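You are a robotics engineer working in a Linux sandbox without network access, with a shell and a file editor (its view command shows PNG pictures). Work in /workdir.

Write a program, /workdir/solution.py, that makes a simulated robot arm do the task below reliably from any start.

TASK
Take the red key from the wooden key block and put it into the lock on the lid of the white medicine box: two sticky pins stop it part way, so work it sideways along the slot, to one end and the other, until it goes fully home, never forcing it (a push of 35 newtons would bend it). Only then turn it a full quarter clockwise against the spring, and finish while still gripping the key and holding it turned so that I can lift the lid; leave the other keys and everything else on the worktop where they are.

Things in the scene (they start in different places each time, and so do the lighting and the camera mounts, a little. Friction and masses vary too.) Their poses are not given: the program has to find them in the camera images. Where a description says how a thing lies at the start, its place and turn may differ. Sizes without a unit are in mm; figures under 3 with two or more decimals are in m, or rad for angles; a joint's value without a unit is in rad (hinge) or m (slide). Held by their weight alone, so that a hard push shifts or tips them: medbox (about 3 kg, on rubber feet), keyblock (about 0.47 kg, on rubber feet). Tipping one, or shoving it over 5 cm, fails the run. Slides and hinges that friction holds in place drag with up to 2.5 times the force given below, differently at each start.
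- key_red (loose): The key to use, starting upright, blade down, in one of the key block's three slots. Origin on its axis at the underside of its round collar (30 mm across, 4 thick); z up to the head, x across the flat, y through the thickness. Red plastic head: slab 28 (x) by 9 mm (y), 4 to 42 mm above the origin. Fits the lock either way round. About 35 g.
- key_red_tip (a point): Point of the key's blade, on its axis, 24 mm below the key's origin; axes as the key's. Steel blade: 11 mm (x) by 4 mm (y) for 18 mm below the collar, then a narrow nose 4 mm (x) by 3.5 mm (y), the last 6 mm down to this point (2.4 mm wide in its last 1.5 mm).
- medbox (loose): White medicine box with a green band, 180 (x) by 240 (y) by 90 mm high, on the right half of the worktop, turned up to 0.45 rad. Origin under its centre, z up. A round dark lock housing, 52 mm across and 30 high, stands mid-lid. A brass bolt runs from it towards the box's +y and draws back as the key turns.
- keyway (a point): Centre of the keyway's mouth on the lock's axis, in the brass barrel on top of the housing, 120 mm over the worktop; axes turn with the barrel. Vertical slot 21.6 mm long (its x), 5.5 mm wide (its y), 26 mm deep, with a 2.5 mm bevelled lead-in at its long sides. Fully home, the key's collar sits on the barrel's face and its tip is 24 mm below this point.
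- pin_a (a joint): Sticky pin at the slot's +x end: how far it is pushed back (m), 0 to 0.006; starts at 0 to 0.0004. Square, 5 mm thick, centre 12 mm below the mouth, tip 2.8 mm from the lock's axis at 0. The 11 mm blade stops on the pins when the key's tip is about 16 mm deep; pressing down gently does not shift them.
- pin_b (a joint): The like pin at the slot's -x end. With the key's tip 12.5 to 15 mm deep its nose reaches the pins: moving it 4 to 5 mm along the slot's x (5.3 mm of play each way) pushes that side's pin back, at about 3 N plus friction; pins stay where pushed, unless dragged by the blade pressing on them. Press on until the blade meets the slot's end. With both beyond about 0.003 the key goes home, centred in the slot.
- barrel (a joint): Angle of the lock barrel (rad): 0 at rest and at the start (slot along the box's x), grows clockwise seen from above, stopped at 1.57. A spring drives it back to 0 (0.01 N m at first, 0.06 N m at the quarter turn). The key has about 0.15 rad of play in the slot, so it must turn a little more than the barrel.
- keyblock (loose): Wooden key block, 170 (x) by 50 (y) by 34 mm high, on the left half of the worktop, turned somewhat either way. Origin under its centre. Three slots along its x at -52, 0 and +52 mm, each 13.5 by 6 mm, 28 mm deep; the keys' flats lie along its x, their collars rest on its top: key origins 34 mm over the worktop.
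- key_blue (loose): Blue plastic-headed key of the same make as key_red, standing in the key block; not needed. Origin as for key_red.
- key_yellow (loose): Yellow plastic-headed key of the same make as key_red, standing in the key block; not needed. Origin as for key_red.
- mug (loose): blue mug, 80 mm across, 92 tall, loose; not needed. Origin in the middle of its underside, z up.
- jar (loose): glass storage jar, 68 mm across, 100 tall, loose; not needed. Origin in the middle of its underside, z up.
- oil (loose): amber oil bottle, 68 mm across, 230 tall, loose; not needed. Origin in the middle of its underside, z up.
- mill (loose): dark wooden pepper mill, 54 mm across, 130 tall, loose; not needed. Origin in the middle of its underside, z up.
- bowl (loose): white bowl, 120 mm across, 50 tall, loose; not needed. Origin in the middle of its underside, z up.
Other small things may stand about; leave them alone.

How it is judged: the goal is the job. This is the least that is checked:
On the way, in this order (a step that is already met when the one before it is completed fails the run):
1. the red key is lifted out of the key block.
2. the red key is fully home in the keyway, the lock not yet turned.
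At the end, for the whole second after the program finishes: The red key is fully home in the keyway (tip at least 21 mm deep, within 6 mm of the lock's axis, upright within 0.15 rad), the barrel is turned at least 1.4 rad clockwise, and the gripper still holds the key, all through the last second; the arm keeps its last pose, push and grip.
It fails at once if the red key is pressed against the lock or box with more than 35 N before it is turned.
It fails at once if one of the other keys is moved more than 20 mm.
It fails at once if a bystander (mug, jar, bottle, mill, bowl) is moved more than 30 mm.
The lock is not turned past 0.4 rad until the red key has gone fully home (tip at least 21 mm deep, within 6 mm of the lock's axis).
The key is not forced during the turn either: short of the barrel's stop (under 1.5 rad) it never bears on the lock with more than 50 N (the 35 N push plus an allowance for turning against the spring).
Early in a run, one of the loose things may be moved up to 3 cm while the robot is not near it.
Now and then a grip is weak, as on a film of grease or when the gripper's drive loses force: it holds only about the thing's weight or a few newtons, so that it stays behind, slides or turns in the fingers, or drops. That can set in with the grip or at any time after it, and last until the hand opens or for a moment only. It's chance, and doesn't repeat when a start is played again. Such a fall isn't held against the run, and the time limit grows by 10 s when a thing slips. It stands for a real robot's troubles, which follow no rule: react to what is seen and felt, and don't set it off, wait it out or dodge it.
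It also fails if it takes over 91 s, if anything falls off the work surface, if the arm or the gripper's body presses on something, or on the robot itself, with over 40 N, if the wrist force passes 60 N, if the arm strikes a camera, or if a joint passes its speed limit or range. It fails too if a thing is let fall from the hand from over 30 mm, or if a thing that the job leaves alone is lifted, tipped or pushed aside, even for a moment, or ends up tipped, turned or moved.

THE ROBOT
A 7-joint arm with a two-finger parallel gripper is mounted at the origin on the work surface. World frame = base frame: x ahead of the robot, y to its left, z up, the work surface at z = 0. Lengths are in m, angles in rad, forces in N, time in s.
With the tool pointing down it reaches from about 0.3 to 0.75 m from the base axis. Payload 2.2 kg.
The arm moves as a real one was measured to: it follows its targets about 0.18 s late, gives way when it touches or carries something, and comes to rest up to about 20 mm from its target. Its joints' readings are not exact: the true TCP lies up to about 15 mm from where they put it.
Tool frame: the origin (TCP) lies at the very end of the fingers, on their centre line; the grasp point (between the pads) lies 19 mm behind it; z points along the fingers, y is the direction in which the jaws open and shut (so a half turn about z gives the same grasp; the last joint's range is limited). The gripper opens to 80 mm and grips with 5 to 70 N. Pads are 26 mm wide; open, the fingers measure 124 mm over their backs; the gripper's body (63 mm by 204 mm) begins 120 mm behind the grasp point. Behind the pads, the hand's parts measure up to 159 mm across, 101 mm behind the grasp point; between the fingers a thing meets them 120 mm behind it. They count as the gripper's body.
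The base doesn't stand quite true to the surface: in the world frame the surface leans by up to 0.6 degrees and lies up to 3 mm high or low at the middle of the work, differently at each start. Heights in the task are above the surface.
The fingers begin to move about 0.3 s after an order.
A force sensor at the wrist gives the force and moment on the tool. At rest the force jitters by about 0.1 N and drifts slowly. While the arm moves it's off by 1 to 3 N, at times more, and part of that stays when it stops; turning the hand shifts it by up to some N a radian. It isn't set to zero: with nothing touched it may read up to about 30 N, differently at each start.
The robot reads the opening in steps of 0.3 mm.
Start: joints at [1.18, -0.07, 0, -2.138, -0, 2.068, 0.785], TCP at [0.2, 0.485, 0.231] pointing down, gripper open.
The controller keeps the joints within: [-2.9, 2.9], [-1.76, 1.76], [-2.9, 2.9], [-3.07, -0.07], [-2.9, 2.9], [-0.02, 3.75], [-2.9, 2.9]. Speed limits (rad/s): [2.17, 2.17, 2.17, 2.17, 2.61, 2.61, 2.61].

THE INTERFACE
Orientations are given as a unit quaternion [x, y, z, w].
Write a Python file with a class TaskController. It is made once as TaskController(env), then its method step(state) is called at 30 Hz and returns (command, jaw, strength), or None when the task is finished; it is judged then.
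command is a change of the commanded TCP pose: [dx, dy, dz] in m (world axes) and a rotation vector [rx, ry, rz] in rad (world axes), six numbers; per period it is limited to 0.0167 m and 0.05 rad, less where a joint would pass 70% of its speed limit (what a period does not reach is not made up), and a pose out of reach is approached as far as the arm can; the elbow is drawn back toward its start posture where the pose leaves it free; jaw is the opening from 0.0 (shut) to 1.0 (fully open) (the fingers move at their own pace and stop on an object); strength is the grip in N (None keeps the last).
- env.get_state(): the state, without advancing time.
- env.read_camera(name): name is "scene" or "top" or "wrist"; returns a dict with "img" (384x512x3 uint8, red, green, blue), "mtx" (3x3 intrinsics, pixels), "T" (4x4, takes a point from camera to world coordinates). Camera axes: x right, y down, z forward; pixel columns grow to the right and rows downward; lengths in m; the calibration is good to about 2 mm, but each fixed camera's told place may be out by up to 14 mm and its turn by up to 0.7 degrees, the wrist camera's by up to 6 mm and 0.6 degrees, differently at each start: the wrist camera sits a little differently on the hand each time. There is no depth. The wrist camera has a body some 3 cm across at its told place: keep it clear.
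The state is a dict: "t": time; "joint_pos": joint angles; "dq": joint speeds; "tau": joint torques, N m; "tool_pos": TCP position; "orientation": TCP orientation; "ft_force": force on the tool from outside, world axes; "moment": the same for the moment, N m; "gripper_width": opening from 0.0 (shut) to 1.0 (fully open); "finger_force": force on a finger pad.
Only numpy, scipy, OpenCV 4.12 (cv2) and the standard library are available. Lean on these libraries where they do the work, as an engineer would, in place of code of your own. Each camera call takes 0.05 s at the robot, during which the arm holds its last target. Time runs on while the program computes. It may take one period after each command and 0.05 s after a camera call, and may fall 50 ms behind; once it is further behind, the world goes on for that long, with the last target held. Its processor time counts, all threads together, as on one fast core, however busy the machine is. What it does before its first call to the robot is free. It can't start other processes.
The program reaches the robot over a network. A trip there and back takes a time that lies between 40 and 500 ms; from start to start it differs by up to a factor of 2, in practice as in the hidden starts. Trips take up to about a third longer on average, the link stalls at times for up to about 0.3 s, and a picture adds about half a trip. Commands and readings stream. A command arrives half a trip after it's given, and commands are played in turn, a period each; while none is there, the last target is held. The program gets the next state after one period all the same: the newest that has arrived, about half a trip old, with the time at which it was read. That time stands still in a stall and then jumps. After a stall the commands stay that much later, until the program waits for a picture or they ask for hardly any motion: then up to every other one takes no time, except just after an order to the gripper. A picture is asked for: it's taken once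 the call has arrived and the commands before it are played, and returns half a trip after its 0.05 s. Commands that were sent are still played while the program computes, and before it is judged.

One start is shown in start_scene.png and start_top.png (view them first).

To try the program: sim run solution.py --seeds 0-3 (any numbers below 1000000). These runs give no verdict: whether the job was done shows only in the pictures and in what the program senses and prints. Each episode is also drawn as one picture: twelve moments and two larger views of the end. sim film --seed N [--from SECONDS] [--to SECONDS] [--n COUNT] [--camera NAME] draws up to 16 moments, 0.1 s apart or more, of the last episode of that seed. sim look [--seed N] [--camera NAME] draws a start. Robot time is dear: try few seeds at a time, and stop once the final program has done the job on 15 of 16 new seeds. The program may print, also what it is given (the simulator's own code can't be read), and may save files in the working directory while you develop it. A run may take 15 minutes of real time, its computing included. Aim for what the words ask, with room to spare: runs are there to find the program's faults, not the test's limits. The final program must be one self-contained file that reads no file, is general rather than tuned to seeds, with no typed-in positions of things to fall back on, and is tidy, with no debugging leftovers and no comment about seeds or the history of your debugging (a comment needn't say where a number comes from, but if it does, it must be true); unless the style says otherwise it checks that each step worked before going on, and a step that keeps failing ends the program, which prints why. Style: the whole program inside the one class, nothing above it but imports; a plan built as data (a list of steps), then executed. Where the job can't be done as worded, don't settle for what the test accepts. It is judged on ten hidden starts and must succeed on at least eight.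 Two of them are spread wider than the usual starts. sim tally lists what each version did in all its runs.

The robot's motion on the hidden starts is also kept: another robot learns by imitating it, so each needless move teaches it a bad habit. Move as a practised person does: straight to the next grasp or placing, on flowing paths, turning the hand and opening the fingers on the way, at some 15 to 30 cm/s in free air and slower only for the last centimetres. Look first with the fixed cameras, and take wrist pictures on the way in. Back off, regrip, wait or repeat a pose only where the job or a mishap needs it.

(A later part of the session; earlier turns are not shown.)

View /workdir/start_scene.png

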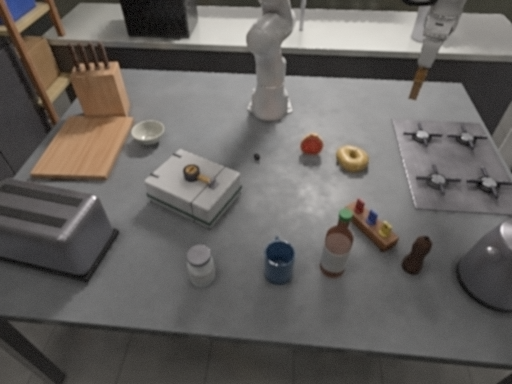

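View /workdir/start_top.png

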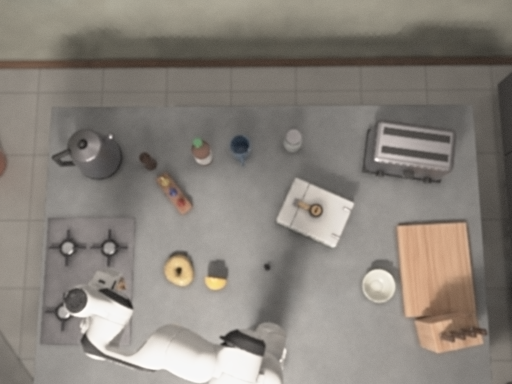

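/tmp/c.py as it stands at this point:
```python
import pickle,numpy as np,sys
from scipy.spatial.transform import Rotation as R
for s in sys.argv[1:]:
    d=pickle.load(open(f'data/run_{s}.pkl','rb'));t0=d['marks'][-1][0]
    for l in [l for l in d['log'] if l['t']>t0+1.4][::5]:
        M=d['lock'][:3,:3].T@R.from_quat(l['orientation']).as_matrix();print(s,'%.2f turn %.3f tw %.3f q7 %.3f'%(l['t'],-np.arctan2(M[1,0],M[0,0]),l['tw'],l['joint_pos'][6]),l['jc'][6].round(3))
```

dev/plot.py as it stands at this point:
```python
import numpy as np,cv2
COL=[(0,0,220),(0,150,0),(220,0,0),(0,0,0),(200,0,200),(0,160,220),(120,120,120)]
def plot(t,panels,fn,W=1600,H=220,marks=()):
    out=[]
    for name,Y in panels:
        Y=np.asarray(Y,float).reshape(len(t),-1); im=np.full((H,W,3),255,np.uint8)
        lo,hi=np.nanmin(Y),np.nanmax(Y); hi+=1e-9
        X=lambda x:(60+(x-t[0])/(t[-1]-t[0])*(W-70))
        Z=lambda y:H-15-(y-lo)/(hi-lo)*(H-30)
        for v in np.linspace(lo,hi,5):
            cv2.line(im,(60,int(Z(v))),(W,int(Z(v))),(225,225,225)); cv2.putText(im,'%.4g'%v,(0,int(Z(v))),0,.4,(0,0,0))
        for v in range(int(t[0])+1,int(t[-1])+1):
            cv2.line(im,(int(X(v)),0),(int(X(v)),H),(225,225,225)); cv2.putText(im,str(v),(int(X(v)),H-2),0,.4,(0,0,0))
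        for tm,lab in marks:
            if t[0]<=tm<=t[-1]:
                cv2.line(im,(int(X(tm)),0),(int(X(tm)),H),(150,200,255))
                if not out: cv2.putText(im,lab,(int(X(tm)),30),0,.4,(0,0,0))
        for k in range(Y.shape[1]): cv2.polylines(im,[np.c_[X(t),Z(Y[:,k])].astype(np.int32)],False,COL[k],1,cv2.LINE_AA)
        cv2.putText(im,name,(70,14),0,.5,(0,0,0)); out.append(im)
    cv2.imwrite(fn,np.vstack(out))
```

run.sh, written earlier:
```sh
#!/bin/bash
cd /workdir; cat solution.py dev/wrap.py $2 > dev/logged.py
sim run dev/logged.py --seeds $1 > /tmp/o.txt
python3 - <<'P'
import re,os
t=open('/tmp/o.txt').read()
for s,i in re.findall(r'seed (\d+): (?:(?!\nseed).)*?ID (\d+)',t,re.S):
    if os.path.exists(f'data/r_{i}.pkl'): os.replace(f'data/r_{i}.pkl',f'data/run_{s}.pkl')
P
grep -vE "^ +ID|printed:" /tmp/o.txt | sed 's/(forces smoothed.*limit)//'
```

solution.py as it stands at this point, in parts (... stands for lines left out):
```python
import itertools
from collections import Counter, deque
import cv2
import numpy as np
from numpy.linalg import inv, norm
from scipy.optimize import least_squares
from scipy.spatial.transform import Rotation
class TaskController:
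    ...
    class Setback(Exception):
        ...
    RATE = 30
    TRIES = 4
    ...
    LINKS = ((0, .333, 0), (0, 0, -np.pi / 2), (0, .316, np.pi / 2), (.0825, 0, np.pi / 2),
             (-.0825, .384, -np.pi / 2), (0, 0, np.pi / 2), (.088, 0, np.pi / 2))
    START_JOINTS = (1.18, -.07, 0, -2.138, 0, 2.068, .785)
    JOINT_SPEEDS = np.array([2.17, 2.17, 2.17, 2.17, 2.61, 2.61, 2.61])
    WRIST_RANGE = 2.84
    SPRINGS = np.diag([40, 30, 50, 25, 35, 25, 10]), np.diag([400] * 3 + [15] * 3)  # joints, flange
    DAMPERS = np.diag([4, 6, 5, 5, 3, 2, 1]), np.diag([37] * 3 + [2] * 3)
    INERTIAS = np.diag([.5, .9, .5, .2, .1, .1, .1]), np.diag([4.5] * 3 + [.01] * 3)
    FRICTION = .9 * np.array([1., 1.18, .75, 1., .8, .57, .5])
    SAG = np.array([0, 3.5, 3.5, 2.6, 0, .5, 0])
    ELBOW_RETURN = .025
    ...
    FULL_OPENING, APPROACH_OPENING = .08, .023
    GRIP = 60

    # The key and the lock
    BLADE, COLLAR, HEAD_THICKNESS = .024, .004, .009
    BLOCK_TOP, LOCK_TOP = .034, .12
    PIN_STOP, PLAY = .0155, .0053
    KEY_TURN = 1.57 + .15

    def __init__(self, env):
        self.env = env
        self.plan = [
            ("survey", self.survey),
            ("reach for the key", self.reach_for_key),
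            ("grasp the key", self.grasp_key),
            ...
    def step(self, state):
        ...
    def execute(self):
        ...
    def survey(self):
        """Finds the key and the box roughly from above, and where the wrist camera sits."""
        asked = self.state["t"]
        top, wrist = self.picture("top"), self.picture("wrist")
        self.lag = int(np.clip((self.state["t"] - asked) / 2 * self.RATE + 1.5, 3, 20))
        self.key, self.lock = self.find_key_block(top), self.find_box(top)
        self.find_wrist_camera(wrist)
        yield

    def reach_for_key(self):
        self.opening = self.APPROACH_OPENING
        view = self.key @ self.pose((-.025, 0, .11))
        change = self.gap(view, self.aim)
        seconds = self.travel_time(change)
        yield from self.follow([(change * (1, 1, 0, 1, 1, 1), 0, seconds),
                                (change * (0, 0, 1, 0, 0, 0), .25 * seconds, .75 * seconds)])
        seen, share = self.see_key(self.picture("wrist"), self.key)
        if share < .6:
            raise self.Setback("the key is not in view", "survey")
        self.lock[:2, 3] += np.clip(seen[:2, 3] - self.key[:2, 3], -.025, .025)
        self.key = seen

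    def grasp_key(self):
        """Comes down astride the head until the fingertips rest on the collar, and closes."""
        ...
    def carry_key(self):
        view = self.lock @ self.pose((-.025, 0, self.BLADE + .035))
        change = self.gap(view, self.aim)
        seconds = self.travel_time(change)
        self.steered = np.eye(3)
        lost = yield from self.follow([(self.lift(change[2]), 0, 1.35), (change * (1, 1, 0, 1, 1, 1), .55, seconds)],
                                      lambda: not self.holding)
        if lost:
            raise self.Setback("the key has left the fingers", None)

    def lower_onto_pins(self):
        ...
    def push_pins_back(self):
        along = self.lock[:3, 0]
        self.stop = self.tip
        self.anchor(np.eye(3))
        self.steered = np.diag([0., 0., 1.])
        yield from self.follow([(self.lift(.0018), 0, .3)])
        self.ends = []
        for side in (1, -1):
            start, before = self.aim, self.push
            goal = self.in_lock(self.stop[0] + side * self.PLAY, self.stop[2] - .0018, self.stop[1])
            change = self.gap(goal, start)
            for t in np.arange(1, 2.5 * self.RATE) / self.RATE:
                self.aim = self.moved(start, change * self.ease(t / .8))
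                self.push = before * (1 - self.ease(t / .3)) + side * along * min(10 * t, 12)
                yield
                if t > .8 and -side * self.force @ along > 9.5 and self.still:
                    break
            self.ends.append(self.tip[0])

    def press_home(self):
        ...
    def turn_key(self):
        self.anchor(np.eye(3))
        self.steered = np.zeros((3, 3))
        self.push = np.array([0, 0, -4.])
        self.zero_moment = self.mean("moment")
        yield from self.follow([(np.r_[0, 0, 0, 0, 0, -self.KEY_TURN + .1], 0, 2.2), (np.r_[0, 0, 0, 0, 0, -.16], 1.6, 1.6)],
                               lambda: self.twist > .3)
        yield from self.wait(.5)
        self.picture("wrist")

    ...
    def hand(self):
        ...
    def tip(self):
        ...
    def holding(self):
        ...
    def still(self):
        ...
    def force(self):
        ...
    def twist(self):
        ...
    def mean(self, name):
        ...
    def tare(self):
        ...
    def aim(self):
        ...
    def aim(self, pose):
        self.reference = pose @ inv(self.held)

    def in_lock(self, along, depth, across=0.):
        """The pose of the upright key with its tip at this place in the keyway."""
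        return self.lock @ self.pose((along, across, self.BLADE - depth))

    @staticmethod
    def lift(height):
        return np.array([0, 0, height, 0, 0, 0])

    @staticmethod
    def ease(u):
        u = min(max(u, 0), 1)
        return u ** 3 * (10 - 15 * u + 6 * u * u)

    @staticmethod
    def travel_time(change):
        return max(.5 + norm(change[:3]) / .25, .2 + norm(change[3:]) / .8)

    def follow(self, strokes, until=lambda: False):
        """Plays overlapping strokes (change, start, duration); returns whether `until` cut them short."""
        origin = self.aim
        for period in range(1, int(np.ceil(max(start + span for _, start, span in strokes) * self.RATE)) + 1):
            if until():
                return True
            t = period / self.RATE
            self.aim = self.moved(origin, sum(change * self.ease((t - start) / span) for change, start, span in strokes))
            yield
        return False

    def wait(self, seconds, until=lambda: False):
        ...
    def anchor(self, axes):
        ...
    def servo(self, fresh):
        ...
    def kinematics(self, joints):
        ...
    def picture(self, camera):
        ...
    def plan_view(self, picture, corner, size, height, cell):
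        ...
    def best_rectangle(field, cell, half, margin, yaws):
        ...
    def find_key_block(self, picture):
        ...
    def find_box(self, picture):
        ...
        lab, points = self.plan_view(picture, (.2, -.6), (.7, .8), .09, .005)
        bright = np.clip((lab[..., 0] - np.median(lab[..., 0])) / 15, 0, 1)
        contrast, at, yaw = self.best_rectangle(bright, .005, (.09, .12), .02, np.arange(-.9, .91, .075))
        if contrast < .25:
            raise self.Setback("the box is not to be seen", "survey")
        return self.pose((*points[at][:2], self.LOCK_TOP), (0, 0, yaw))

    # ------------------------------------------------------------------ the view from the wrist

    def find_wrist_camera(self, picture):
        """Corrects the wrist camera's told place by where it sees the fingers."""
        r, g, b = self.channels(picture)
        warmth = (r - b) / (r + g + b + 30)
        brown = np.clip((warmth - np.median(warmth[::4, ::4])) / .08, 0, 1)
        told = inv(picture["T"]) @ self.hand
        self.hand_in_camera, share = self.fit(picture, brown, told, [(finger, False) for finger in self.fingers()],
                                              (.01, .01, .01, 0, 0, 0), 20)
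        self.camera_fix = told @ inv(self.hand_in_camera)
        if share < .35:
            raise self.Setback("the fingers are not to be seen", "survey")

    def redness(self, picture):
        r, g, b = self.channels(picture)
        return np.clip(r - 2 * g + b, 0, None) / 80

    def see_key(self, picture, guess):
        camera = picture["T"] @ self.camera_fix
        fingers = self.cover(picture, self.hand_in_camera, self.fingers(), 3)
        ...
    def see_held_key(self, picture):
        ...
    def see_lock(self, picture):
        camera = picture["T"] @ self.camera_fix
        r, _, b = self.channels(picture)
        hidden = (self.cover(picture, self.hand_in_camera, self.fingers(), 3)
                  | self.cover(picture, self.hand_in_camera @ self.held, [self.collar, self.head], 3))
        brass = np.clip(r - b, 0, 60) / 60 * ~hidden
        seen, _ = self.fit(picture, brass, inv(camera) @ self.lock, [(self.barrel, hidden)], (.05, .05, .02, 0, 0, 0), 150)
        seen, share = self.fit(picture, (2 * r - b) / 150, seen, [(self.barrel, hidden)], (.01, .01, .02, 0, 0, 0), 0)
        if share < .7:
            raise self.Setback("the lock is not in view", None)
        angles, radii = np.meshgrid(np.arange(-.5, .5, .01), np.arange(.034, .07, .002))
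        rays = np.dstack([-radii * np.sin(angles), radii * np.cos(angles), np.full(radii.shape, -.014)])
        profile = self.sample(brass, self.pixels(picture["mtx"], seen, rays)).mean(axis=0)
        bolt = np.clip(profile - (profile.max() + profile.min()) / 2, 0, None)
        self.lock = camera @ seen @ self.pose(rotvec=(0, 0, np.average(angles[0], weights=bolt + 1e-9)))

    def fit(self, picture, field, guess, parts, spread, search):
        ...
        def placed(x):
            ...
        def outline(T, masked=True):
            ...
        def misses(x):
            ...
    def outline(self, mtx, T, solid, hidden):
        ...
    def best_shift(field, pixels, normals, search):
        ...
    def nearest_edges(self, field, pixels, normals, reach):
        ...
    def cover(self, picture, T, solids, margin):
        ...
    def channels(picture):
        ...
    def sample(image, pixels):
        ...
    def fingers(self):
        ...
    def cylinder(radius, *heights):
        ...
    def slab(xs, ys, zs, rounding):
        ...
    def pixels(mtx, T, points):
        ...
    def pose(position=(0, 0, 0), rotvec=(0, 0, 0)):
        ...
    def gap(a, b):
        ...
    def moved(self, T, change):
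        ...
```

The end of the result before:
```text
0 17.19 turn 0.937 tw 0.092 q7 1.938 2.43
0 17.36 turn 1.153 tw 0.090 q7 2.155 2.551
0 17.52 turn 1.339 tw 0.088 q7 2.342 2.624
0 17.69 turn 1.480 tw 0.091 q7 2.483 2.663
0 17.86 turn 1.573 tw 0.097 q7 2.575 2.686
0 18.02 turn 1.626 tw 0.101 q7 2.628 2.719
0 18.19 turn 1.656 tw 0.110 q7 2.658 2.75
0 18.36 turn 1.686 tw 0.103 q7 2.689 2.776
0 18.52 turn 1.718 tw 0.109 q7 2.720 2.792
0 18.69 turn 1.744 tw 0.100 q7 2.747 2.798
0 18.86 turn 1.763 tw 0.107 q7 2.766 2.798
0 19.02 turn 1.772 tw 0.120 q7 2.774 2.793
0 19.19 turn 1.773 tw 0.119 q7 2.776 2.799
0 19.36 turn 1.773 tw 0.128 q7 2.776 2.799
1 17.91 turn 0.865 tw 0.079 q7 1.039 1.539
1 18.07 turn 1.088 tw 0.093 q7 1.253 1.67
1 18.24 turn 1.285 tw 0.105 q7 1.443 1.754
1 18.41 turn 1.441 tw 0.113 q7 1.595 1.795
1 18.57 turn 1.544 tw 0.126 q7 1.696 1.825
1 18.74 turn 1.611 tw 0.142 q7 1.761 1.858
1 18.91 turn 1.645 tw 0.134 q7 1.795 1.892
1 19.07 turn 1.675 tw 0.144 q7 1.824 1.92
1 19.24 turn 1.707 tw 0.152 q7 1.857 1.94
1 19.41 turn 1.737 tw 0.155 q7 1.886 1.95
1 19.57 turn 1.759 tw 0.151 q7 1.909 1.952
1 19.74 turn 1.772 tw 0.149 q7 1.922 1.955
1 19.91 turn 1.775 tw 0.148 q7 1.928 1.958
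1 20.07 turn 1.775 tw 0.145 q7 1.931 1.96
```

```bash
cd /workdir; python3 - <<'E'
s=open('solution.py').read()
s=s.replace('''        self.find_wrist_camera(wrist)
        yield
''','''        self.find_wrist_camera(wrist)
        self.choose_sides(self.find_bottle(top))
        yield

    def choose_sides(self, bottle):
        """The key fits either way round: picks the ways that need least turning of the wrist,
        leave it room for the quarter turn and keep its camera clear of the tall bottle."""
        camera = self.pose((0, 0, 0)) @ inv(self.held) @ inv(self.hand_in_camera)
        options = []
        for key_side, lock_side in itertools.product((0, np.pi), repeat=2):
            key, lock = self.key @ self.pose(rotvec=(0, 0, key_side)), self.lock @ self.pose(rotvec=(0, 0, lock_side))
            at_key, at_lock = self.wrist_angle(key), self.wrist_angle(lock)
            overrun = max(abs(at_key), -at_lock, at_lock + self.MOST_TURN) - self.WRIST_RANGE
            crowding = .06 - norm((key @ camera)[:2, 3] - bottle)
            cost = abs(at_key - self.joints[6]) + abs(at_lock - at_key) + 100 * (overrun > 0) + 500 * max(crowding, 0)
            options.append((cost, key, lock, np.cos(lock_side)))
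        _, self.key, self.lock, self.bolt_side = min(options, key=lambda option: option[0])
''').replace("self.pose((0, 0, 0)) @ inv(self.held)","inv(self.held)")
s=s.replace("change = self.gap(view, self.aim)","change = self.way_to(view)")
s=s.replace('''    @staticmethod
    def travel_time(change):
        return max(.5 + norm(change[:3]) / .25, .2 + norm(change[3:]) / .8)
''','''    @staticmethod
    def travel_time(change):
        return max(.5 + norm(change[:3]) / .25, .1 + norm(change[3:]) / .8)

    def wrist_angle(self, key):
        """About what the last joint reads when the hand holds an upright key at this pose."""
        angle = self.START_JOINTS[6] + np.arctan2(key[1, 3], key[0, 3]) - np.arctan2(key[1, 0], key[0, 0])
        return (angle + np.pi) % (2 * np.pi) - np.pi

    def way_to(self, key):
        """The change of the key's pose to this one, turning the way that the last joint's range allows."""
        change = self.gap(key, self.aim)
        if abs(change[5] + self.wrist_angle(key) - self.wrist_angle(self.aim)) > np.pi:
            change[3:] *= 1 - 2 * np.pi / norm(change[3:])
        return change
''')
s=s.replace('''    # ------------------------------------------------------------------ the view from the wrist''','''    def find_bottle(self, picture):
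        """Where the tall bottle's green cap is."""
        lab, points = self.plan_view(picture, (.2, -.2), (.7, .8), .225, .004)
        return points[cv2.minMaxLoc(cv2.GaussianBlur(lab[..., 1], (0, 0), 1.5))[2][::-1]][:2]

    # ------------------------------------------------------------------ the view from the wrist''')
s=s.replace("np.arange(.034, .07, .002))","self.bolt_side * np.arange(.034, .07, .002))")
s=s.replace("    KEY_TURN = 1.57 + .15\n","    KEY_TURN, MOST_TURN = 1.57 + .15, 2.\n")
s=s.replace("[(np.r_[0, 0, 0, 0, 0, -self.KEY_TURN + .1], 0, 2.2), (np.r_[0, 0, 0, 0, 0, -.16], 1.6, 1.6)]","[(np.r_[0, 0, 0, 0, 0, -1.65], 0, 2.2), (np.r_[0, 0, 0, 0, 0, 1.65 - self.MOST_TURN], 1.2, 2.4)]")
s=s.replace("min(10 * t, 12)","min(14 * t, 12.5)").replace("if t > .8 and -side * self.force @ along > 9.5 and self.still:","if t > .8 and -side * self.force @ along > 8.5 and side * (self.tip[0] - self.stop[0]) > .004:")
open('solution.py','w').write(s)
E
dev/run.sh 2-9;  python3 /tmp/c.py 2 3
```

```text
seed 2: ran (21.32 s, 0.22 s of it while the program computed)
  peaks : {'wrist_N': 12.0, 'joint_speed': 0.54}
        0.9 survey                   tip [-529.8  607.9  -80. ] F [ 0.1 -0.   0. ] w 80.0 ff 0 held [0. 0. 4. 0.]
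        3.6 reach for the key        tip [-102.3  513.7   -0.2] F [-0.1 -0.9 -0.1] w 22.9 ff 0 held [0. 0. 4. 0.]
        5.8 grasp the key            tip [-77.7 502.5 103.5] F [-1.9 -0.5  6.5] w 7.0 ff 51 held [0. 0. 4. 0.]
        8.9 carry it to the lock     tip [-25.9   5.7 -35.1] F [-0.2  0.3 -0.2] w 7.0 ff 61 held [0. 0. 4. 0.]
       11.4 lower it onto the pins   tip [ 1.2  0.2 10.3] F [-1.5  1.1  7.5] w 7.0 ff 61 held [-0.7  0.5  4.  -0. ]
       13.7 push the pins back       tip [-5.1  0.5  9.4] F [ 8.  -3.   0.2] w 6.6 ff 61 held [-0.7  0.5  4.  -0. ]
       15.8 press it home            tip [ 2.7  0.9 18.4] F [-1.2  1.   4.8] w 6.6 ff 62 held [-0.7  0.5  4.  -0. ]
       19.9 turn it                  tip [ 1.   0.9 18.4] F [-2.8  2.3  7.3] w 7.0 ff 62 held [-0.7  0.5  4.  -0. ]
    The key is home, turned and held.
seed 3: ran (19.56 s, 0.21 s of it while the program computed)
  peaks : {'wrist_N': 11.19, 'joint_speed': 0.52}
        0.7 survey                   tip [-319.3  625.4  -80. ] F [-0.2  0.  -0. ] w 80.0 ff 0 held [0. 0. 4. 0.]
        3.0 reach for the key        tip [-66.1 393.5  -0.3] F [ 0.3 -0.6 -0.7] w 22.9 ff 0 held [0. 0. 4. 0.]
        5.1 grasp the key            tip [-25.6 398.1 106.2] F [-2.  -1.   5.7] w 7.0 ff 50 held [0. 0. 4. 0.]
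        7.8 carry it to the lock     tip [-24.8   6.5 -35. ] F [-0.5 -0.  -0.1] w 6.6 ff 61 held [0. 0. 4. 0.]
       10.5 lower it onto the pins   tip [ 1.9 -0.2 10.9] F [-2.   0.3  8.1] w 6.6 ff 61 held [-1.2  0.2  4.   0. ]
       12.5 push the pins back       tip [-5.3 -0.3 10.2] F [ 8.6  0.4 -0.4] w 6.6 ff 61 held [-1.2  0.2  4.   0. ]
       14.5 press it home            tip [ 1.9  0.1 19. ] F [-1.1  0.7  4.5] w 6.6 ff 62 held [-1.2  0.2  4.   0. ]
       18.2 turn it                  tip [ 1.5 -0.2 18.9] F [-1.   0.   6.4] w 7.0 ff 62 held [-1.2  0.2  4.   0. ]
    The key is home, turned and held.
seed 4: ran (10.27 s, 0.22 s of it while the program computed)
  peaks : {'wrist_N': 7.86, 'joint_speed': 0.21}
        0.8 survey                   tip [-580.3  545.1  -80. ] F [ 0.  -0.1 -0. ] w 80.0 ff 0 held [0. 0. 4. 0.]
        3.8 reach for the key        tip [-105.2  348.9   -0.1] F [ 1.1  1.  -0.3] w 22.9 ff 0 held [0. 0. 4. 0.]
        7.6 grasp the key            tip [-56.7 349.5 102.4] F [ 0.  -0.7  5.4] w 10.3 ff 3 held [0. 0. 4. 0.]
        8.6 carry it to the lock     tip [-58.1 350.3  56.6] F [-1.4 -0.4 -0.9] w 3.3 ff 0 held [0. 0. 4. 0.]
    Giving up at 'carry it to the lock': the key has left the fingers.
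seed 5: ran (21.07 s, 0.22 s of it while the program computed)
  peaks : {'wrist_N': 11.54, 'joint_speed': 0.54}
        0.8 survey                   tip [-500.7  505.8  -80. ] F [-0.1 -0.  -0.1] w 80.0 ff 0 held [0. 0. 4. 0.]
        3.3 reach for the key        tip [-219.2  245.9   -0.6] F [ 1.4 -1.  -0.2] w 22.9 ff 0 held [0. 0. 4. 0.]
        5.6 grasp the key            tip [-182.8  243.2  105.2] F [-0.8 -0.2  5.6] w 6.6 ff 61 held [0. 0. 4. 0.]
        7.9 carry it to the lock     tip [-31.7  10.4 -35. ] F [-0.1 -0.2 -0.3] w 6.6 ff 61 held [0. 0. 4. 0.]
       10.7 lower it onto the pins   tip [ 1.3  0.4 11.7] F [-2.2  0.9  7.1] w 6.6 ff 61 held [-2.2 -0.1  4.  -0. ]
       13.0 push the pins back       tip [-6.6  0.4 10.6] F [ 8.8 -1.7  0.8] w 6.6 ff 62 held [-2.2 -0.1  4.  -0. ]
       15.2 press it home            tip [ 1.4  0.6 19.8] F [-1.6  0.5  4. ] w 6.6 ff 62 held [-2.2 -0.1  4.  -0. ]
       19.7 turn it                  tip [ 1.8  0.7 19.8] F [-2.5  0.9  7. ] w 7.0 ff 62 held [-2.2 -0.1  4.  -0. ]
    The key is home, turned and held.
seed 6: ran (9.12 s, 0.21 s of it while the program computed)
  peaks : {'wrist_N': 8.62, 'joint_speed': 0.22}
        0.7 survey                   tip [-393.9  767.4  -80. ] F [-0. -0.  0.] w 80.0 ff 0 held [0. 0. 4. 0.]
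        3.1 reach for the key        tip [-109.3  468.    -0.8] F [ 0.5 -0.8 -0.2] w 22.9 ff 0 held [0. 0. 4. 0.]
        6.9 grasp the key            tip [-70.6 478.5 102.8] F [-0.3  0.3  5.3] w 9.0 ff 3 held [0. 0. 4. 0.]
        7.7 carry it to the lock     tip [-70.1 478.9  56.6] F [-0.   0.1 -0.6] w 3.7 ff 0 held [0. 0. 4. 0.]
    Giving up at 'carry it to the lock': the key has left the fingers.
seed 7: ran (20.73 s, 0.22 s of it while the program computed)
  peaks : {'wrist_N': 11.65, 'joint_speed': 0.54}
        0.8 survey                   tip [-499.6  500.9  -80. ] F [-0.1  0.   0. ] w 80.0 ff 0 held [0. 0. 4. 0.]
        3.0 reach for the key        tip [-181.3  408.8   -0.4] F [ 0.5 -0.5 -0.1] w 22.9 ff 0 held [0. 0. 4. 0.]
        5.0 grasp the key            tip [-148.4  421.5  100.1] F [-0.4  0.1  3.8] w 7.0 ff 51 held [0. 0. 4. 0.]
        8.0 carry it to the lock     tip [-26.7   4.1 -34.7] F [-0.8 -0.3 -0.2] w 7.0 ff 61 held [0. 0. 4. 0.]
       10.6 lower it onto the pins   tip [ 1.7  0.4 11.8] F [-1.9  0.7  7.7] w 7.0 ff 61 held [-0.6 -0.   4.   0. ]
       13.3 push the pins back       tip [-5.8  1.  10.8] F [ 8.5 -1.9  0.3] w 6.6 ff 61 held [-0.6 -0.   4.   0. ]
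       15.7 press it home            tip [ 2.4  0.7 19.9] F [-0.7  0.3  4.3] w 6.6 ff 62 held [-0.6 -0.   4.   0. ]
       19.4 turn it                  tip [ 1.6  0.2 19.9] F [-1.5  0.6  6.3] w 7.0 ff 62 held [-0.6 -0.   4.   0. ]
    The key is home, turned and held.
seed 8: ran (8.33 s, 0.2 s of it while the program computed)
  peaks : {'wrist_N': 5.8, 'joint_speed': 0.28}
        0.7 survey                   tip [-167.3  704.8  -80. ] F [ 0.   0.  -0.1] w 80.0 ff 0 held [0. 0. 4. 0.]
        4.0 reach for the key        tip [213.3 223.4  -0.2] F [ 0.4  1.5 -0.1] w 22.9 ff 0 held [0. 0. 4. 0.]
        6.1 grasp the key            tip [243.5 208.4 103.8] F [-0.2 -0.1  2.7] w 7.0 ff 49 held [0. 0. 4. 0.]
        6.9 carry it to the lock     tip [244.4 208.6  60.3] F [-0.9 -0.7 -0.4] w 4.3 ff 0 held [0. 0. 4. 0.]
    Giving up at 'carry it to the lock': the key has left the fingers.
seed 9: ran (7.62 s, 0.23 s of it while the program computed)
  peaks : {'wrist_N': 8.62, 'joint_speed': 0.19}
        0.6 survey                   tip [-291.4  789.7  -80. ] F [-0.1 -0.2  0. ] w 80.0 ff 0 held [0. 0. 4. 0.]
        3.4 reach for the key        tip [-20.7 370.1  -0.8] F [ 0.  -0.3 -0.8] w 22.9 ff 0 held [0. 0. 4. 0.]
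        5.5 grasp the key            tip [ -2.7 378.7 106. ] F [-1.2  0.1  4.7] w 7.0 ff 61 held [0. 0. 4. 0.]
        6.2 carry it to the lock     tip [ -1.1 380.   59. ] F [-0.  -0.1 -0.7] w 2.3 ff 0 held [0. 0. 4. 0.]
    Giving up at 'carry it to the lock': the key has left the fingers.
seed 2 drawn, picture: /workdir/pics/film_37_2.png
seed 3 drawn, picture: /workdir/pics/film_37_3.png
seed 4 drawn, picture: /workdir/pics/film_37_4.png
seed 5 drawn, picture: /workdir/pics/film_37_5.png
seed 6 drawn, picture: /workdir/pics/film_37_6.png
seed 7 drawn, picture: /workdir/pics/film_37_7.png
seed 8 drawn, picture: /workdir/pics/film_37_8.png
seed 9 drawn, picture: /workdir/pics/film_37_9.png
8 run
2 17.23 turn 0.886 tw 0.082 q7 1.511 2.085
2 17.41 turn 1.123 tw 0.083 q7 1.748 2.234
2 17.57 turn 1.317 tw 0.086 q7 1.942 2.33
2 17.74 turn 1.495 tw 0.087 q7 2.120 2.384
2 17.90 turn 1.615 tw 0.089 q7 2.240 2.423
2 18.07 turn 1.699 tw 0.091 q7 2.324 2.47
2 18.23 turn 1.751 tw 0.091 q7 2.376 2.516
2 18.40 turn 1.794 tw 0.135 q7 2.419 2.558
2 18.57 turn 1.838 tw 0.201 q7 2.463 2.593
2 18.73 turn 1.880 tw 0.270 q7 2.505 2.62
2 18.91 turn 1.918 tw 0.321 q7 2.543 2.613
2 18.97 turn 1.929 tw 0.349 q7 2.554 2.619
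2 19.24 turn 1.966 tw 0.386 q7 2.592 2.62
3 15.90 turn 1.021 tw 0.071 q7 1.532 1.956
3 16.07 turn 1.237 tw 0.079 q7 1.743 2.099
3 16.23 turn 1.423 tw 0.083 q7 1.925 2.197
3 16.40 turn 1.568 tw 0.081 q7 2.069 2.252
3 16.57 turn 1.670 tw 0.086 q7 2.170 2.293
3 16.73 turn 1.731 tw 0.092 q7 2.231 2.34
3 16.90 turn 1.775 tw 0.109 q7 2.274 2.387
3 17.07 turn 1.820 tw 0.173 q7 2.319 2.43
3 17.23 turn 1.863 tw 0.241 q7 2.362 2.466
3 17.40 turn 1.902 tw 0.293 q7 2.401 2.494
3 17.57 turn 1.935 tw 0.360 q7 2.434 2.485
3 17.73 turn 1.953 tw 0.345 q7 2.452 2.489
3 17.90 turn 1.953 tw 0.351 q7 2.452 2.491
```

```bash
cd /workdir; cat > /tmp/d.py <<'E'
import sys;sys.path[:0]=['dev','.']
import pickle
from plot import *
ims=[]
for s in sys.argv[1:]:
    d=pickle.load(open(f'data/run_{s}.pkl','rb'));t0=d['marks'][2][0]+1
    log=[l for l in d['log'] if t0<l['t']<t0+4];g=lambda k:np.array([l[k] for l in log]);t=g('t')
    plot(t,[('F '+s,g('F')),('w,ff,z',np.c_[g('gripper_width')*80,g('finger_force')/3,(g('tool_pos')[:,2]*500-20).clip(0,30)])],'/tmp/x.png',W=900,H=190,marks=d['marks']);ims.append(cv2.imread('/tmp/x.png'))
cv2.imwrite('/tmp/pl.png',np.vstack([np.hstack(ims[i:i+2]) for i in range(0,len(ims),2)]))
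E
python3 /tmp/d.py 4 6 8 9 2 3; sim film --seed 9 --from 4.8 --to 7.4 --n 12 --camera wrist
```

View /tmp/pl.png

```text
picture: /workdir/pics/part_0_9.png
```

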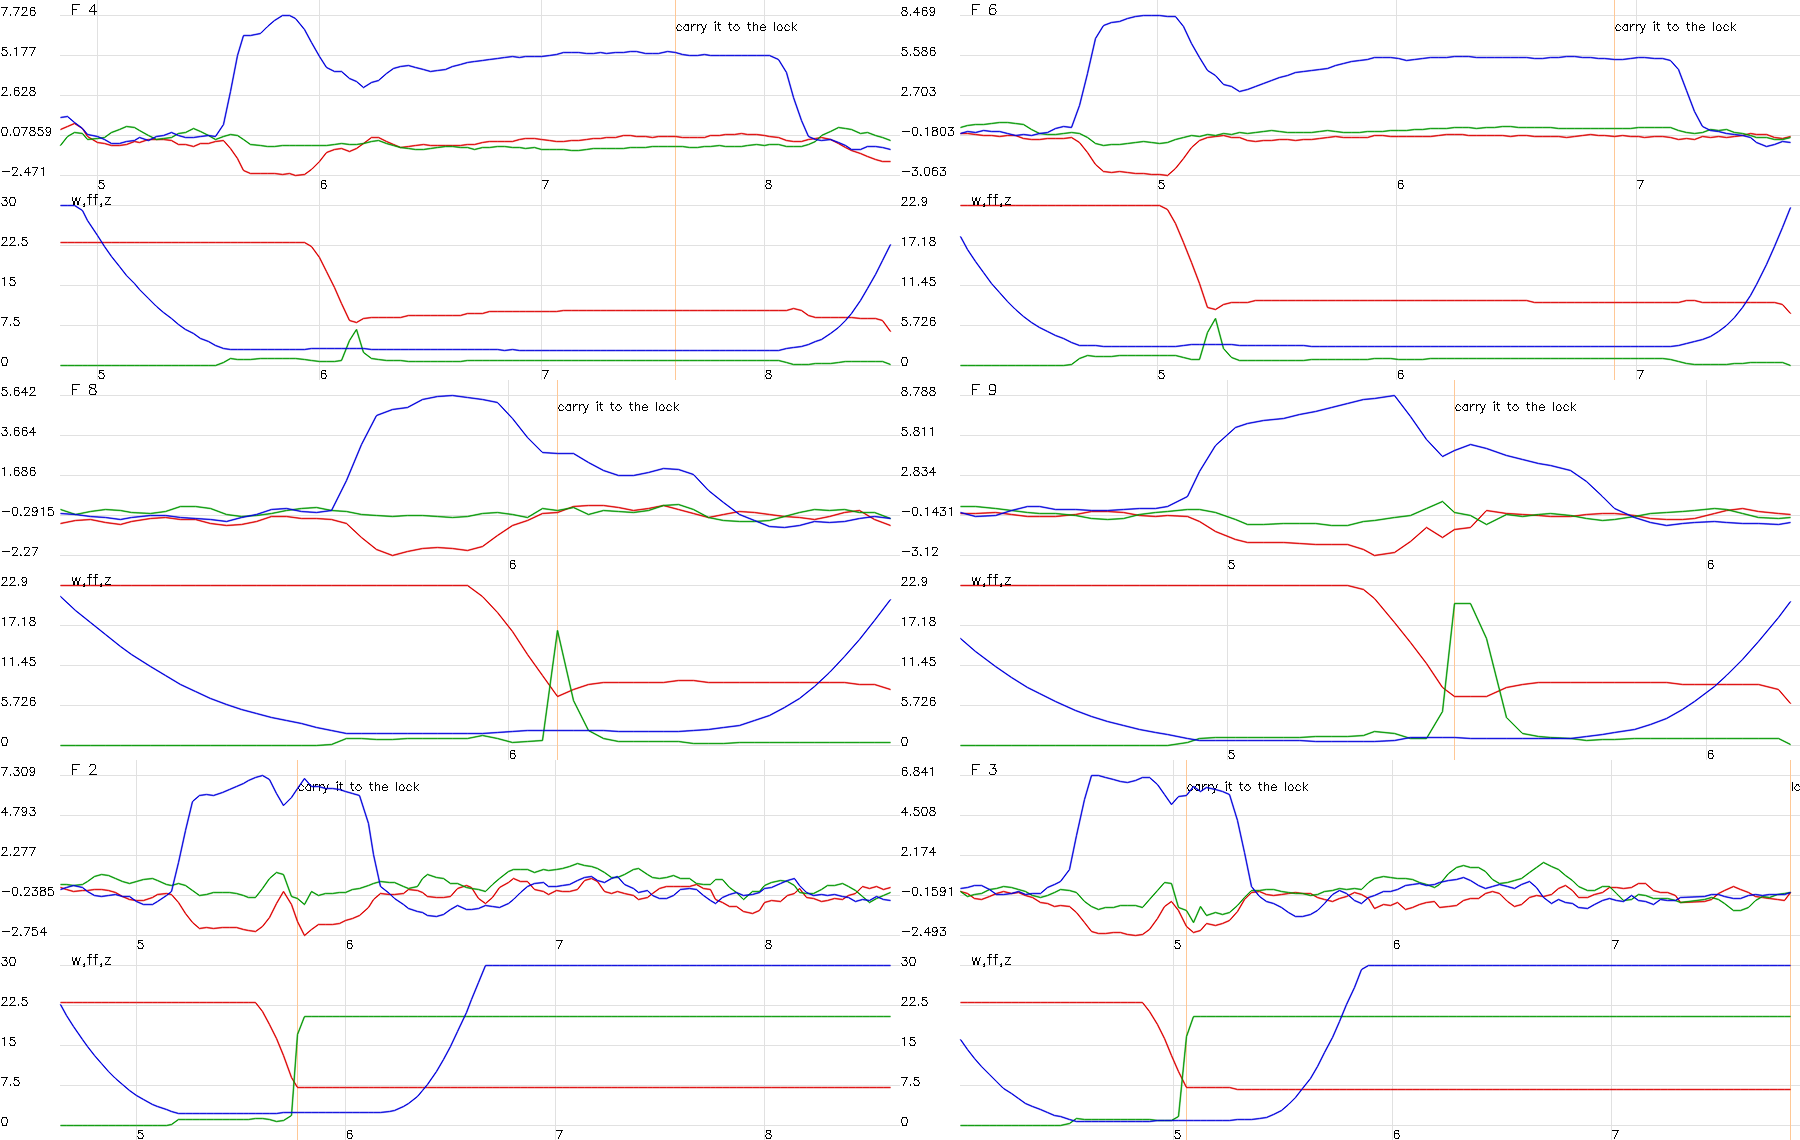

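```bash
cd /workdir; cat > dev/cal.py <<'E'
import sys;sys.path[:0]=['dev','.']
import pickle,numpy as np,cv2,glob
from solution import TaskController as TC
from scipy.spatial.transform import Rotation as R
np.set_printoptions(precision=2,suppress=True,linewidth=170)
inv=np.linalg.inv
class Env:
    def __init__(s,st): s.st=st
    def get_state(s): return s.st
H=lambda l:TC.pose(l['tool_pos'],R.from_quat(l['orientation']).as_rotvec())
def cal(seeds,tweak=lambda c:None,verbose=True):
  out=[]
  for s in seeds:
    d=pickle.load(open(f'data/run_{s}.pkl','rb'));P=d['pics'];c=TC(Env(P[1]['state']));tweak(c)
    c.find_wrist_camera(P[1]);row=list((inv(P[1]['T'])@c.hand)[:3,3]*0+(c.hand_in_camera[:3,:3].T@(c.hand_in_camera[:3,3]-(inv(P[1]['T'])@c.hand)[:3,3]))*1e3)
    c.state=P[2]['state'];K,q=c.see_key(P[2],P[2]['key'])
    tg=[t for t,n in d['marks'] if n.startswith('carry')][0]
    l=[l for l in d['log'] if l['t']<tg and l['gripper_width']>.25][-1]
    row+=list((inv(K)@H(l)@c.held)[:3,3]*1e3)
    tt=[t for t,n in d['marks'] if n.startswith('turn')]
    if len(tt)==1 and len([1 for t,n in d['marks'] if n.startswith(('grasp','lower','push'))])==3:
        p=[p for p in P if p['step'].startswith('lower')][0];c.state=p['state'];c.lock=p['lock'];c.bolt_side=np.sign(c.lock[0,0])
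        c.see_held_key(p);c.see_lock(p);row+=list(c.held[:2,3]*1e3)
        tip=lambda l:(inv(c.lock)@H(l)@c.held@(0,0,-.024,1))[:3]*1e3
        t0=[t for t,n in d['marks'] if n.startswith('push')][0];sw=[l for l in d['log'] if t0<l['t']<tt[0]]
        tp=np.array([tip(l) for l in sw]);F=np.array([l['F']@c.lock[:3,0] for l in sw])
        row+=[(tp[np.argmax(F<-7.5),0]+tp[np.argmax(F>7.5),0])/2,np.mean(tp[:,1]),-tp[-1,2]-24]
    else: row+=[np.nan]*5
    out.append(row)
    if verbose: print(s,np.array(row))
  print('mean',np.nanmean(out,0),'\nstd ',np.nanstd(out,0));return np.array(out)
if __name__=='__main__':
  print('hand xyz | key at touch xyz | held xy | slot centre x, y, home-24');cal([int(a) for a in sys.argv[1:]])
E
python3 dev/cal.py 0 1 2 3 4 5 6 7 8 9
```

```text
hand xyz | key at touch xyz | held xy | slot centre x, y, home-24
0 [-2.91  3.82 -5.86  0.62 -0.48  3.08 -0.56 -0.23  0.65 -0.11 -3.63]
1 [-2.94 -2.86 -1.06  0.49 -0.46 -2.37 -1.58  0.44  0.33  0.21 -1.48]
2 [-3.44  2.54 -4.43  0.57  0.01  4.19 -0.75  0.52  1.46  0.88 -5.62]
3 [ 0.97  2.01 -7.71  0.57 -0.12  2.77 -1.17  0.19  1.19  0.03 -5.04]
4 [1.64 2.04 0.01 2.03 0.34 4.4   nan  nan  nan  nan  nan]
5 [ 4.98  3.   -1.66  0.54  0.19  1.56 -2.23 -0.13  0.11  0.58 -4.25]
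6 [-0.05  3.73 -8.41  0.58 -0.03  3.64   nan   nan   nan   nan   nan]
7 [-0.2   0.28 -4.73  0.66 -0.75  1.41 -0.56 -0.05  0.84  0.98 -4.09]
8 [-1.12 -0.5  -3.98 -0.12 -0.13  1.36   nan   nan   nan   nan   nan]
9 [ 0.7   4.24 -7.28  0.39 -0.65  3.26   nan   nan   nan   nan   nan]
mean [-0.24  1.83 -4.51  0.63 -0.21  2.33 -1.14  0.12  0.76  0.43 -4.02] 
std  [2.42 2.12 2.75 0.51 0.34 1.89 0.61 0.28 0.46 0.42 1.31]
```

```bash
cd /workdir; cat > /tmp/e.py <<'E'
import sys;sys.path[:0]=['dev','.']
from cal import *
def mk(L=.1,rot=0,sat=.08,lum=0,gap=0,w=.0125,lin=False):
  def tw(c):
    def f(picture):
        r,g,b=c.channels(picture);warm=(r-b)/(r+g+b+30)
        brown=np.clip((warm-np.median(warm[::4,::4]))/sat,0,1)
        if lin: brown=(r-b)/30
        told=inv(picture['T'])@c.hand
        fin=[np.array([(x,side*(.04+gap+y),z) for x in (-w,w) for y,z in ((0,0),(.0015,0),(0,-.1),(.0505,-.1))]) for side in(-1,1)]
        T,q=c.fit(picture,brown,told,[(x,False) for x in fin],(.01,.01,.01,0,0,0),20)
        o=c.outline;c.outline=lambda *a:(lambda r:r[r[:,2]>-L])(o(*a))
        ne=c.nearest_edges
        if lum:
            Y=(r+g+b)/100
            def ne2(field,px,n,reach):
                e1,k1=ne(Y,px,n,2);e2,k2=ne(-Y,px,n,2)
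                st=lambda e:abs(c.sample(Y,(e-.5*n)[None])-c.sample(Y,(e+.5*n)[None]))[0]
                s1,s2=st(e1)*k1,st(e2)*k2
                return np.where((s1>s2)[:,None],e1,e2),np.maximum(s1,s2)>lum
            c.nearest_edges=ne2
        T,q=c.fit(picture,brown,T,[(x,False) for x in fin],(.01,.01,.01,rot,rot,rot),0)
        del c.outline
        if lum: del c.nearest_edges
        c.hand_in_camera=T;c.camera_fix=told@inv(T)
    c.find_wrist_camera=f
  return tw
for k in [{},dict(L=.02),dict(L=.04),dict(rot=.005),dict(L=.03,sat=.05),dict(L=.03,sat=.15),dict(L=.03,lin=True),dict(L=.03,lum=.05),dict(L=.03,lum=.15),dict(lum=.1),dict(lum=.1,rot=.005),dict(L=.06,lum=.1,rot=.005)]:
    print(k);o=cal(range(10),mk(**k),False);print('   ',o[:,5],o[:,10])
E
python3 /tmp/e.py
```

```text
{}
mean [-0.2   1.83 -4.81  0.66 -0.21  2.66 -1.1   0.12  0.83  0.44 -4.21] 
std  [2.41 2.12 2.75 0.45 0.38 1.66 0.58 0.31 0.44 0.41 1.33]
    [ 3.05 -1.85  4.35  3.87  3.52  2.07  3.48  1.95  3.17  3.01] [-3.59 -1.66 -5.68 -5.27   nan -4.88   nan -4.2    nan   nan]
{'L': 0.02}
mean [-0.47  1.75 -2.35  0.41 -0.14  0.3  -1.07  0.08  0.69  0.5  -2.16] 
std  [2.37 2.08 2.6  0.58 0.38 1.25 0.63 0.2  0.65 0.41 0.61]
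    [ 1.9  -1.72  0.31  0.97  1.91 -0.76  1.5   0.73 -0.72 -1.17] [-2.45 -1.49 -1.72 -2.37   nan -1.65   nan -3.27   nan   nan]
{'L': 0.04}
mean [-0.46  1.84 -2.99  0.41 -0.23  0.94 -0.95  0.07  0.8   0.47 -2.61] 
std  [2.34 2.11 2.57 0.53 0.36 1.37 0.59 0.19 0.57 0.42 0.6 ]
    [ 2.46 -2.13  1.73  1.27  2.64 -0.21  2.13  0.66  0.63  0.18] [-2.9  -1.69 -3.08 -2.9    nan -1.87   nan -3.21   nan   nan]
{'rot': 0.005}
mean [-0.02  1.9  -4.79  1.28 -0.49  3.14 -0.94  0.11  1.5   0.25 -3.83] 
std  [2.34 2.13 3.09 0.6  0.79 1.94 0.67 0.22 0.68 0.39 1.4 ]
    [ 4.   -1.51  4.57  3.55  4.63  1.34  4.    2.18  3.1   5.54] [-3.98 -1.3  -5.43 -4.98   nan -2.78   nan -4.49   nan   nan]
{'L': 0.03, 'sat': 0.05}
mean [-0.53  1.77 -1.17  0.36 -0.15 -0.85 -1.38 -0.01  0.36  0.61 -0.85] 
std  [2.42 2.05 2.67 0.65 0.4  1.15 0.86 0.16 0.84 0.44 0.97]
    [ 0.16 -3.08 -2.09  0.39  0.37 -1.27  0.25 -0.29 -1.32 -1.67] [-0.69 -0.27  0.65 -1.77   nan -0.69   nan -2.32   nan   nan]
{'L': 0.03, 'sat': 0.15}
mean [-0.94  1.43 -2.84 -0.06  0.2   0.71 -0.46  0.27  0.85  0.65 -2.88] 
std  [2.03 2.14 4.33 0.84 0.65 3.77 0.47 0.3  1.07 0.68 4.14]
    [ 1.51 -0.61  9.84  0.16  1.52 -4.7   2.74 -1.2  -3.53  1.4 ] [ -2.12  -3.23 -11.35  -1.73    nan   2.19    nan  -1.03    nan    nan]
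{'L': 0.03, 'lin': True}
mean [-0.5   1.63 -1.25  0.39 -0.01 -0.84 -1.33  0.1   0.36  0.62 -0.92] 
std  [2.35 1.94 2.48 0.55 0.47 0.7  0.7  0.11 0.77 0.48 0.68]
    [-0.09 -1.27 -0.96 -0.86  0.09 -1.75  0.29 -1.05 -0.99 -1.86] [-0.28 -2.33 -0.64 -0.75   nan -0.44   nan -1.1    nan   nan]
{'L': 0.03, 'lum': 0.05}
mean [-0.94  1.44 -1.52 -0.05  0.17 -0.46 -1.22  0.08  0.    0.76 -1.36] 
std  [2.52 1.85 2.41 0.51 0.54 0.84 0.46 0.19 0.32 0.52 1.41]
    [-0.15 -0.77 -1.07 -1.1  -0.07  1.49 -0.25 -1.08 -1.67  0.04] [-0.09 -2.77 -0.2  -0.33   nan -3.77   nan -1.     nan   nan]
{'L': 0.03, 'lum': 0.15}
mean [-1.09  1.34 -0.74 -0.2   0.27 -1.26 -0.87  0.12  0.11  0.9  -0.09] 
std  [2.2  1.82 3.38 0.61 0.67 1.83 0.47 0.14 0.37 0.68 2.09]
    [ 0.22 -0.77 -1.07 -1.11 -0.07 -6.5  -0.33 -1.3  -1.55 -0.11] [-0.37 -2.77 -0.2  -0.32   nan  4.16   nan -1.05   nan   nan]
{'lum': 0.1}
mean [-0.99  1.49 -0.96 -0.11  0.12 -1.05 -0.97  0.06  0.14  0.7  -0.36] 
std  [2.39 1.94 2.86 0.64 0.5  1.35 0.53 0.2  0.77 0.58 1.3 ]
    [-0.31 -0.7  -1.98 -1.69  0.33 -1.38  1.89 -3.12 -1.3  -2.2 ] [-0.23 -3.09  0.46  0.34   nan -0.45   nan  0.84   nan   nan]
{'lum': 0.1, 'rot': 0.005}
mean [-0.97  1.51 -0.98  0.21  0.13 -0.81 -0.98  0.08  0.21  0.79 -0.15] 
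std  [2.43 1.88 2.85 0.6  0.86 1.2  0.51 0.11 0.77 0.49 1.24]
    [-1.   -1.57 -1.09 -2.22  0.42 -1.18  2.04 -2.14 -0.66 -0.67] [ 0.6  -2.66  0.1   1.31   nan -0.38   nan  0.15   nan   nan]
{'L': 0.06, 'lum': 0.1, 'rot': 0.005}
mean [-1.01  1.51 -1.07 -0.13  0.05 -0.94 -0.91  0.08  0.07  0.79 -0.32] 
std  [2.42 1.88 2.69 0.6  0.81 0.93 0.48 0.13 0.7  0.49 1.15]
    [-0.9  -1.65 -1.46 -1.95  0.03 -1.53  0.95 -2.07 -0.66 -0.17] [ 0.63 -2.67 -0.02  0.85   nan -0.46   nan -0.26   nan   nan]
```

```bash
cd /workdir; python3 - <<'E'
s=open('solution.py').read()
a=s.index("    def find_wrist_camera");b=s.index("    def redness")
s=s[:a]+'''    def find_wrist_camera(self, picture):
        """Corrects the wrist camera's told place by where it sees the fingertips."""
        r, g, b = self.channels(picture)
        warmth = (r - b) / (r + g + b + 30)
        brown = np.clip((warmth - np.median(warmth[::4, ::4])) / .08, 0, 1)
        told, spread = inv(picture["T"]) @ self.hand, (.01, .01, .01, 0, 0, 0)
        rough, _ = self.fit(picture, brown, told, [(finger, False) for finger in self.fingers()], spread, 20)
        roots = np.indices(r.shape)[0] > self.pixels(picture["mtx"], rough, np.array([0, 0, -ROW]))[1]
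        seen, share = self.fit(picture, (r - b) / 30, rough, [(finger, roots) for finger in self.fingers()], spread, 0)
        if share < .3:
            raise self.Setback("the fingers are not to be seen", "survey")
        self.hand_in_camera, self.camera_fix = seen, told @ inv(seen)

'''+s[b:]
open('solution.py','w').write(s)
E
cat > /tmp/e.py <<'E'
import sys;sys.path[:0]=['dev','.']
from cal import *
import solution
for row in (.02,.025,.03,.04,.05):
    solution.ROW=row;print(row);o=cal(range(10),verbose=False);x=o[:,8]-o[:,6]-o[:,3];print('  grasp-based x',x,np.nanstd(x))
E
python3 /tmp/e.py
```

```text
0.02
mean [-0.58  1.7  -1.54  0.3  -0.08 -0.61 -1.21  0.06  0.43  0.61 -1.18] 
std  [2.34 1.92 2.59 0.62 0.49 0.84 0.65 0.08 0.71 0.48 0.89]
  grasp-based x [0.6  1.38 1.65 1.63  nan 1.77  nan 0.74  nan  nan] 0.46044815096318625
0.025
mean [-0.59  1.7  -1.54  0.31 -0.1  -0.41 -1.19  0.06  0.44  0.61 -1.23] 
std  [2.33 1.93 2.62 0.58 0.49 0.79 0.64 0.09 0.69 0.47 0.86]
  grasp-based x [0.58 1.43 1.61 1.67  nan 1.74  nan 0.67  nan  nan] 0.47347277766069334
0.03
mean [-0.59  1.68 -1.55  0.3  -0.08 -0.46 -1.2   0.07  0.43  0.61 -1.21] 
std  [2.33 1.94 2.59 0.6  0.47 0.81 0.64 0.1  0.7  0.48 0.83]
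  grasp-based x [0.57 1.39 1.65 1.66  nan 1.72  nan 0.69  nan  nan] 0.473597514587677
0.04
mean [-0.62  1.66 -1.46  0.27 -0.05 -0.57 -1.18  0.08  0.42  0.62 -1.14] 
std  [2.36 1.95 2.53 0.57 0.47 0.72 0.64 0.11 0.73 0.47 0.72]
  grasp-based x [0.56 1.41 1.62 1.64  nan 1.72  nan 0.71  nan  nan] 0.4641173942981158
0.05
mean [-0.66  1.64 -1.37  0.24 -0.03 -0.69 -1.18  0.09  0.39  0.62 -1.1 ] 
std  [2.35 1.95 2.46 0.57 0.46 0.67 0.64 0.11 0.73 0.48 0.65]
  grasp-based x [0.57 1.39 1.62 1.66  nan 1.72  nan 0.68  nan  nan] 0.46926341954692335
```

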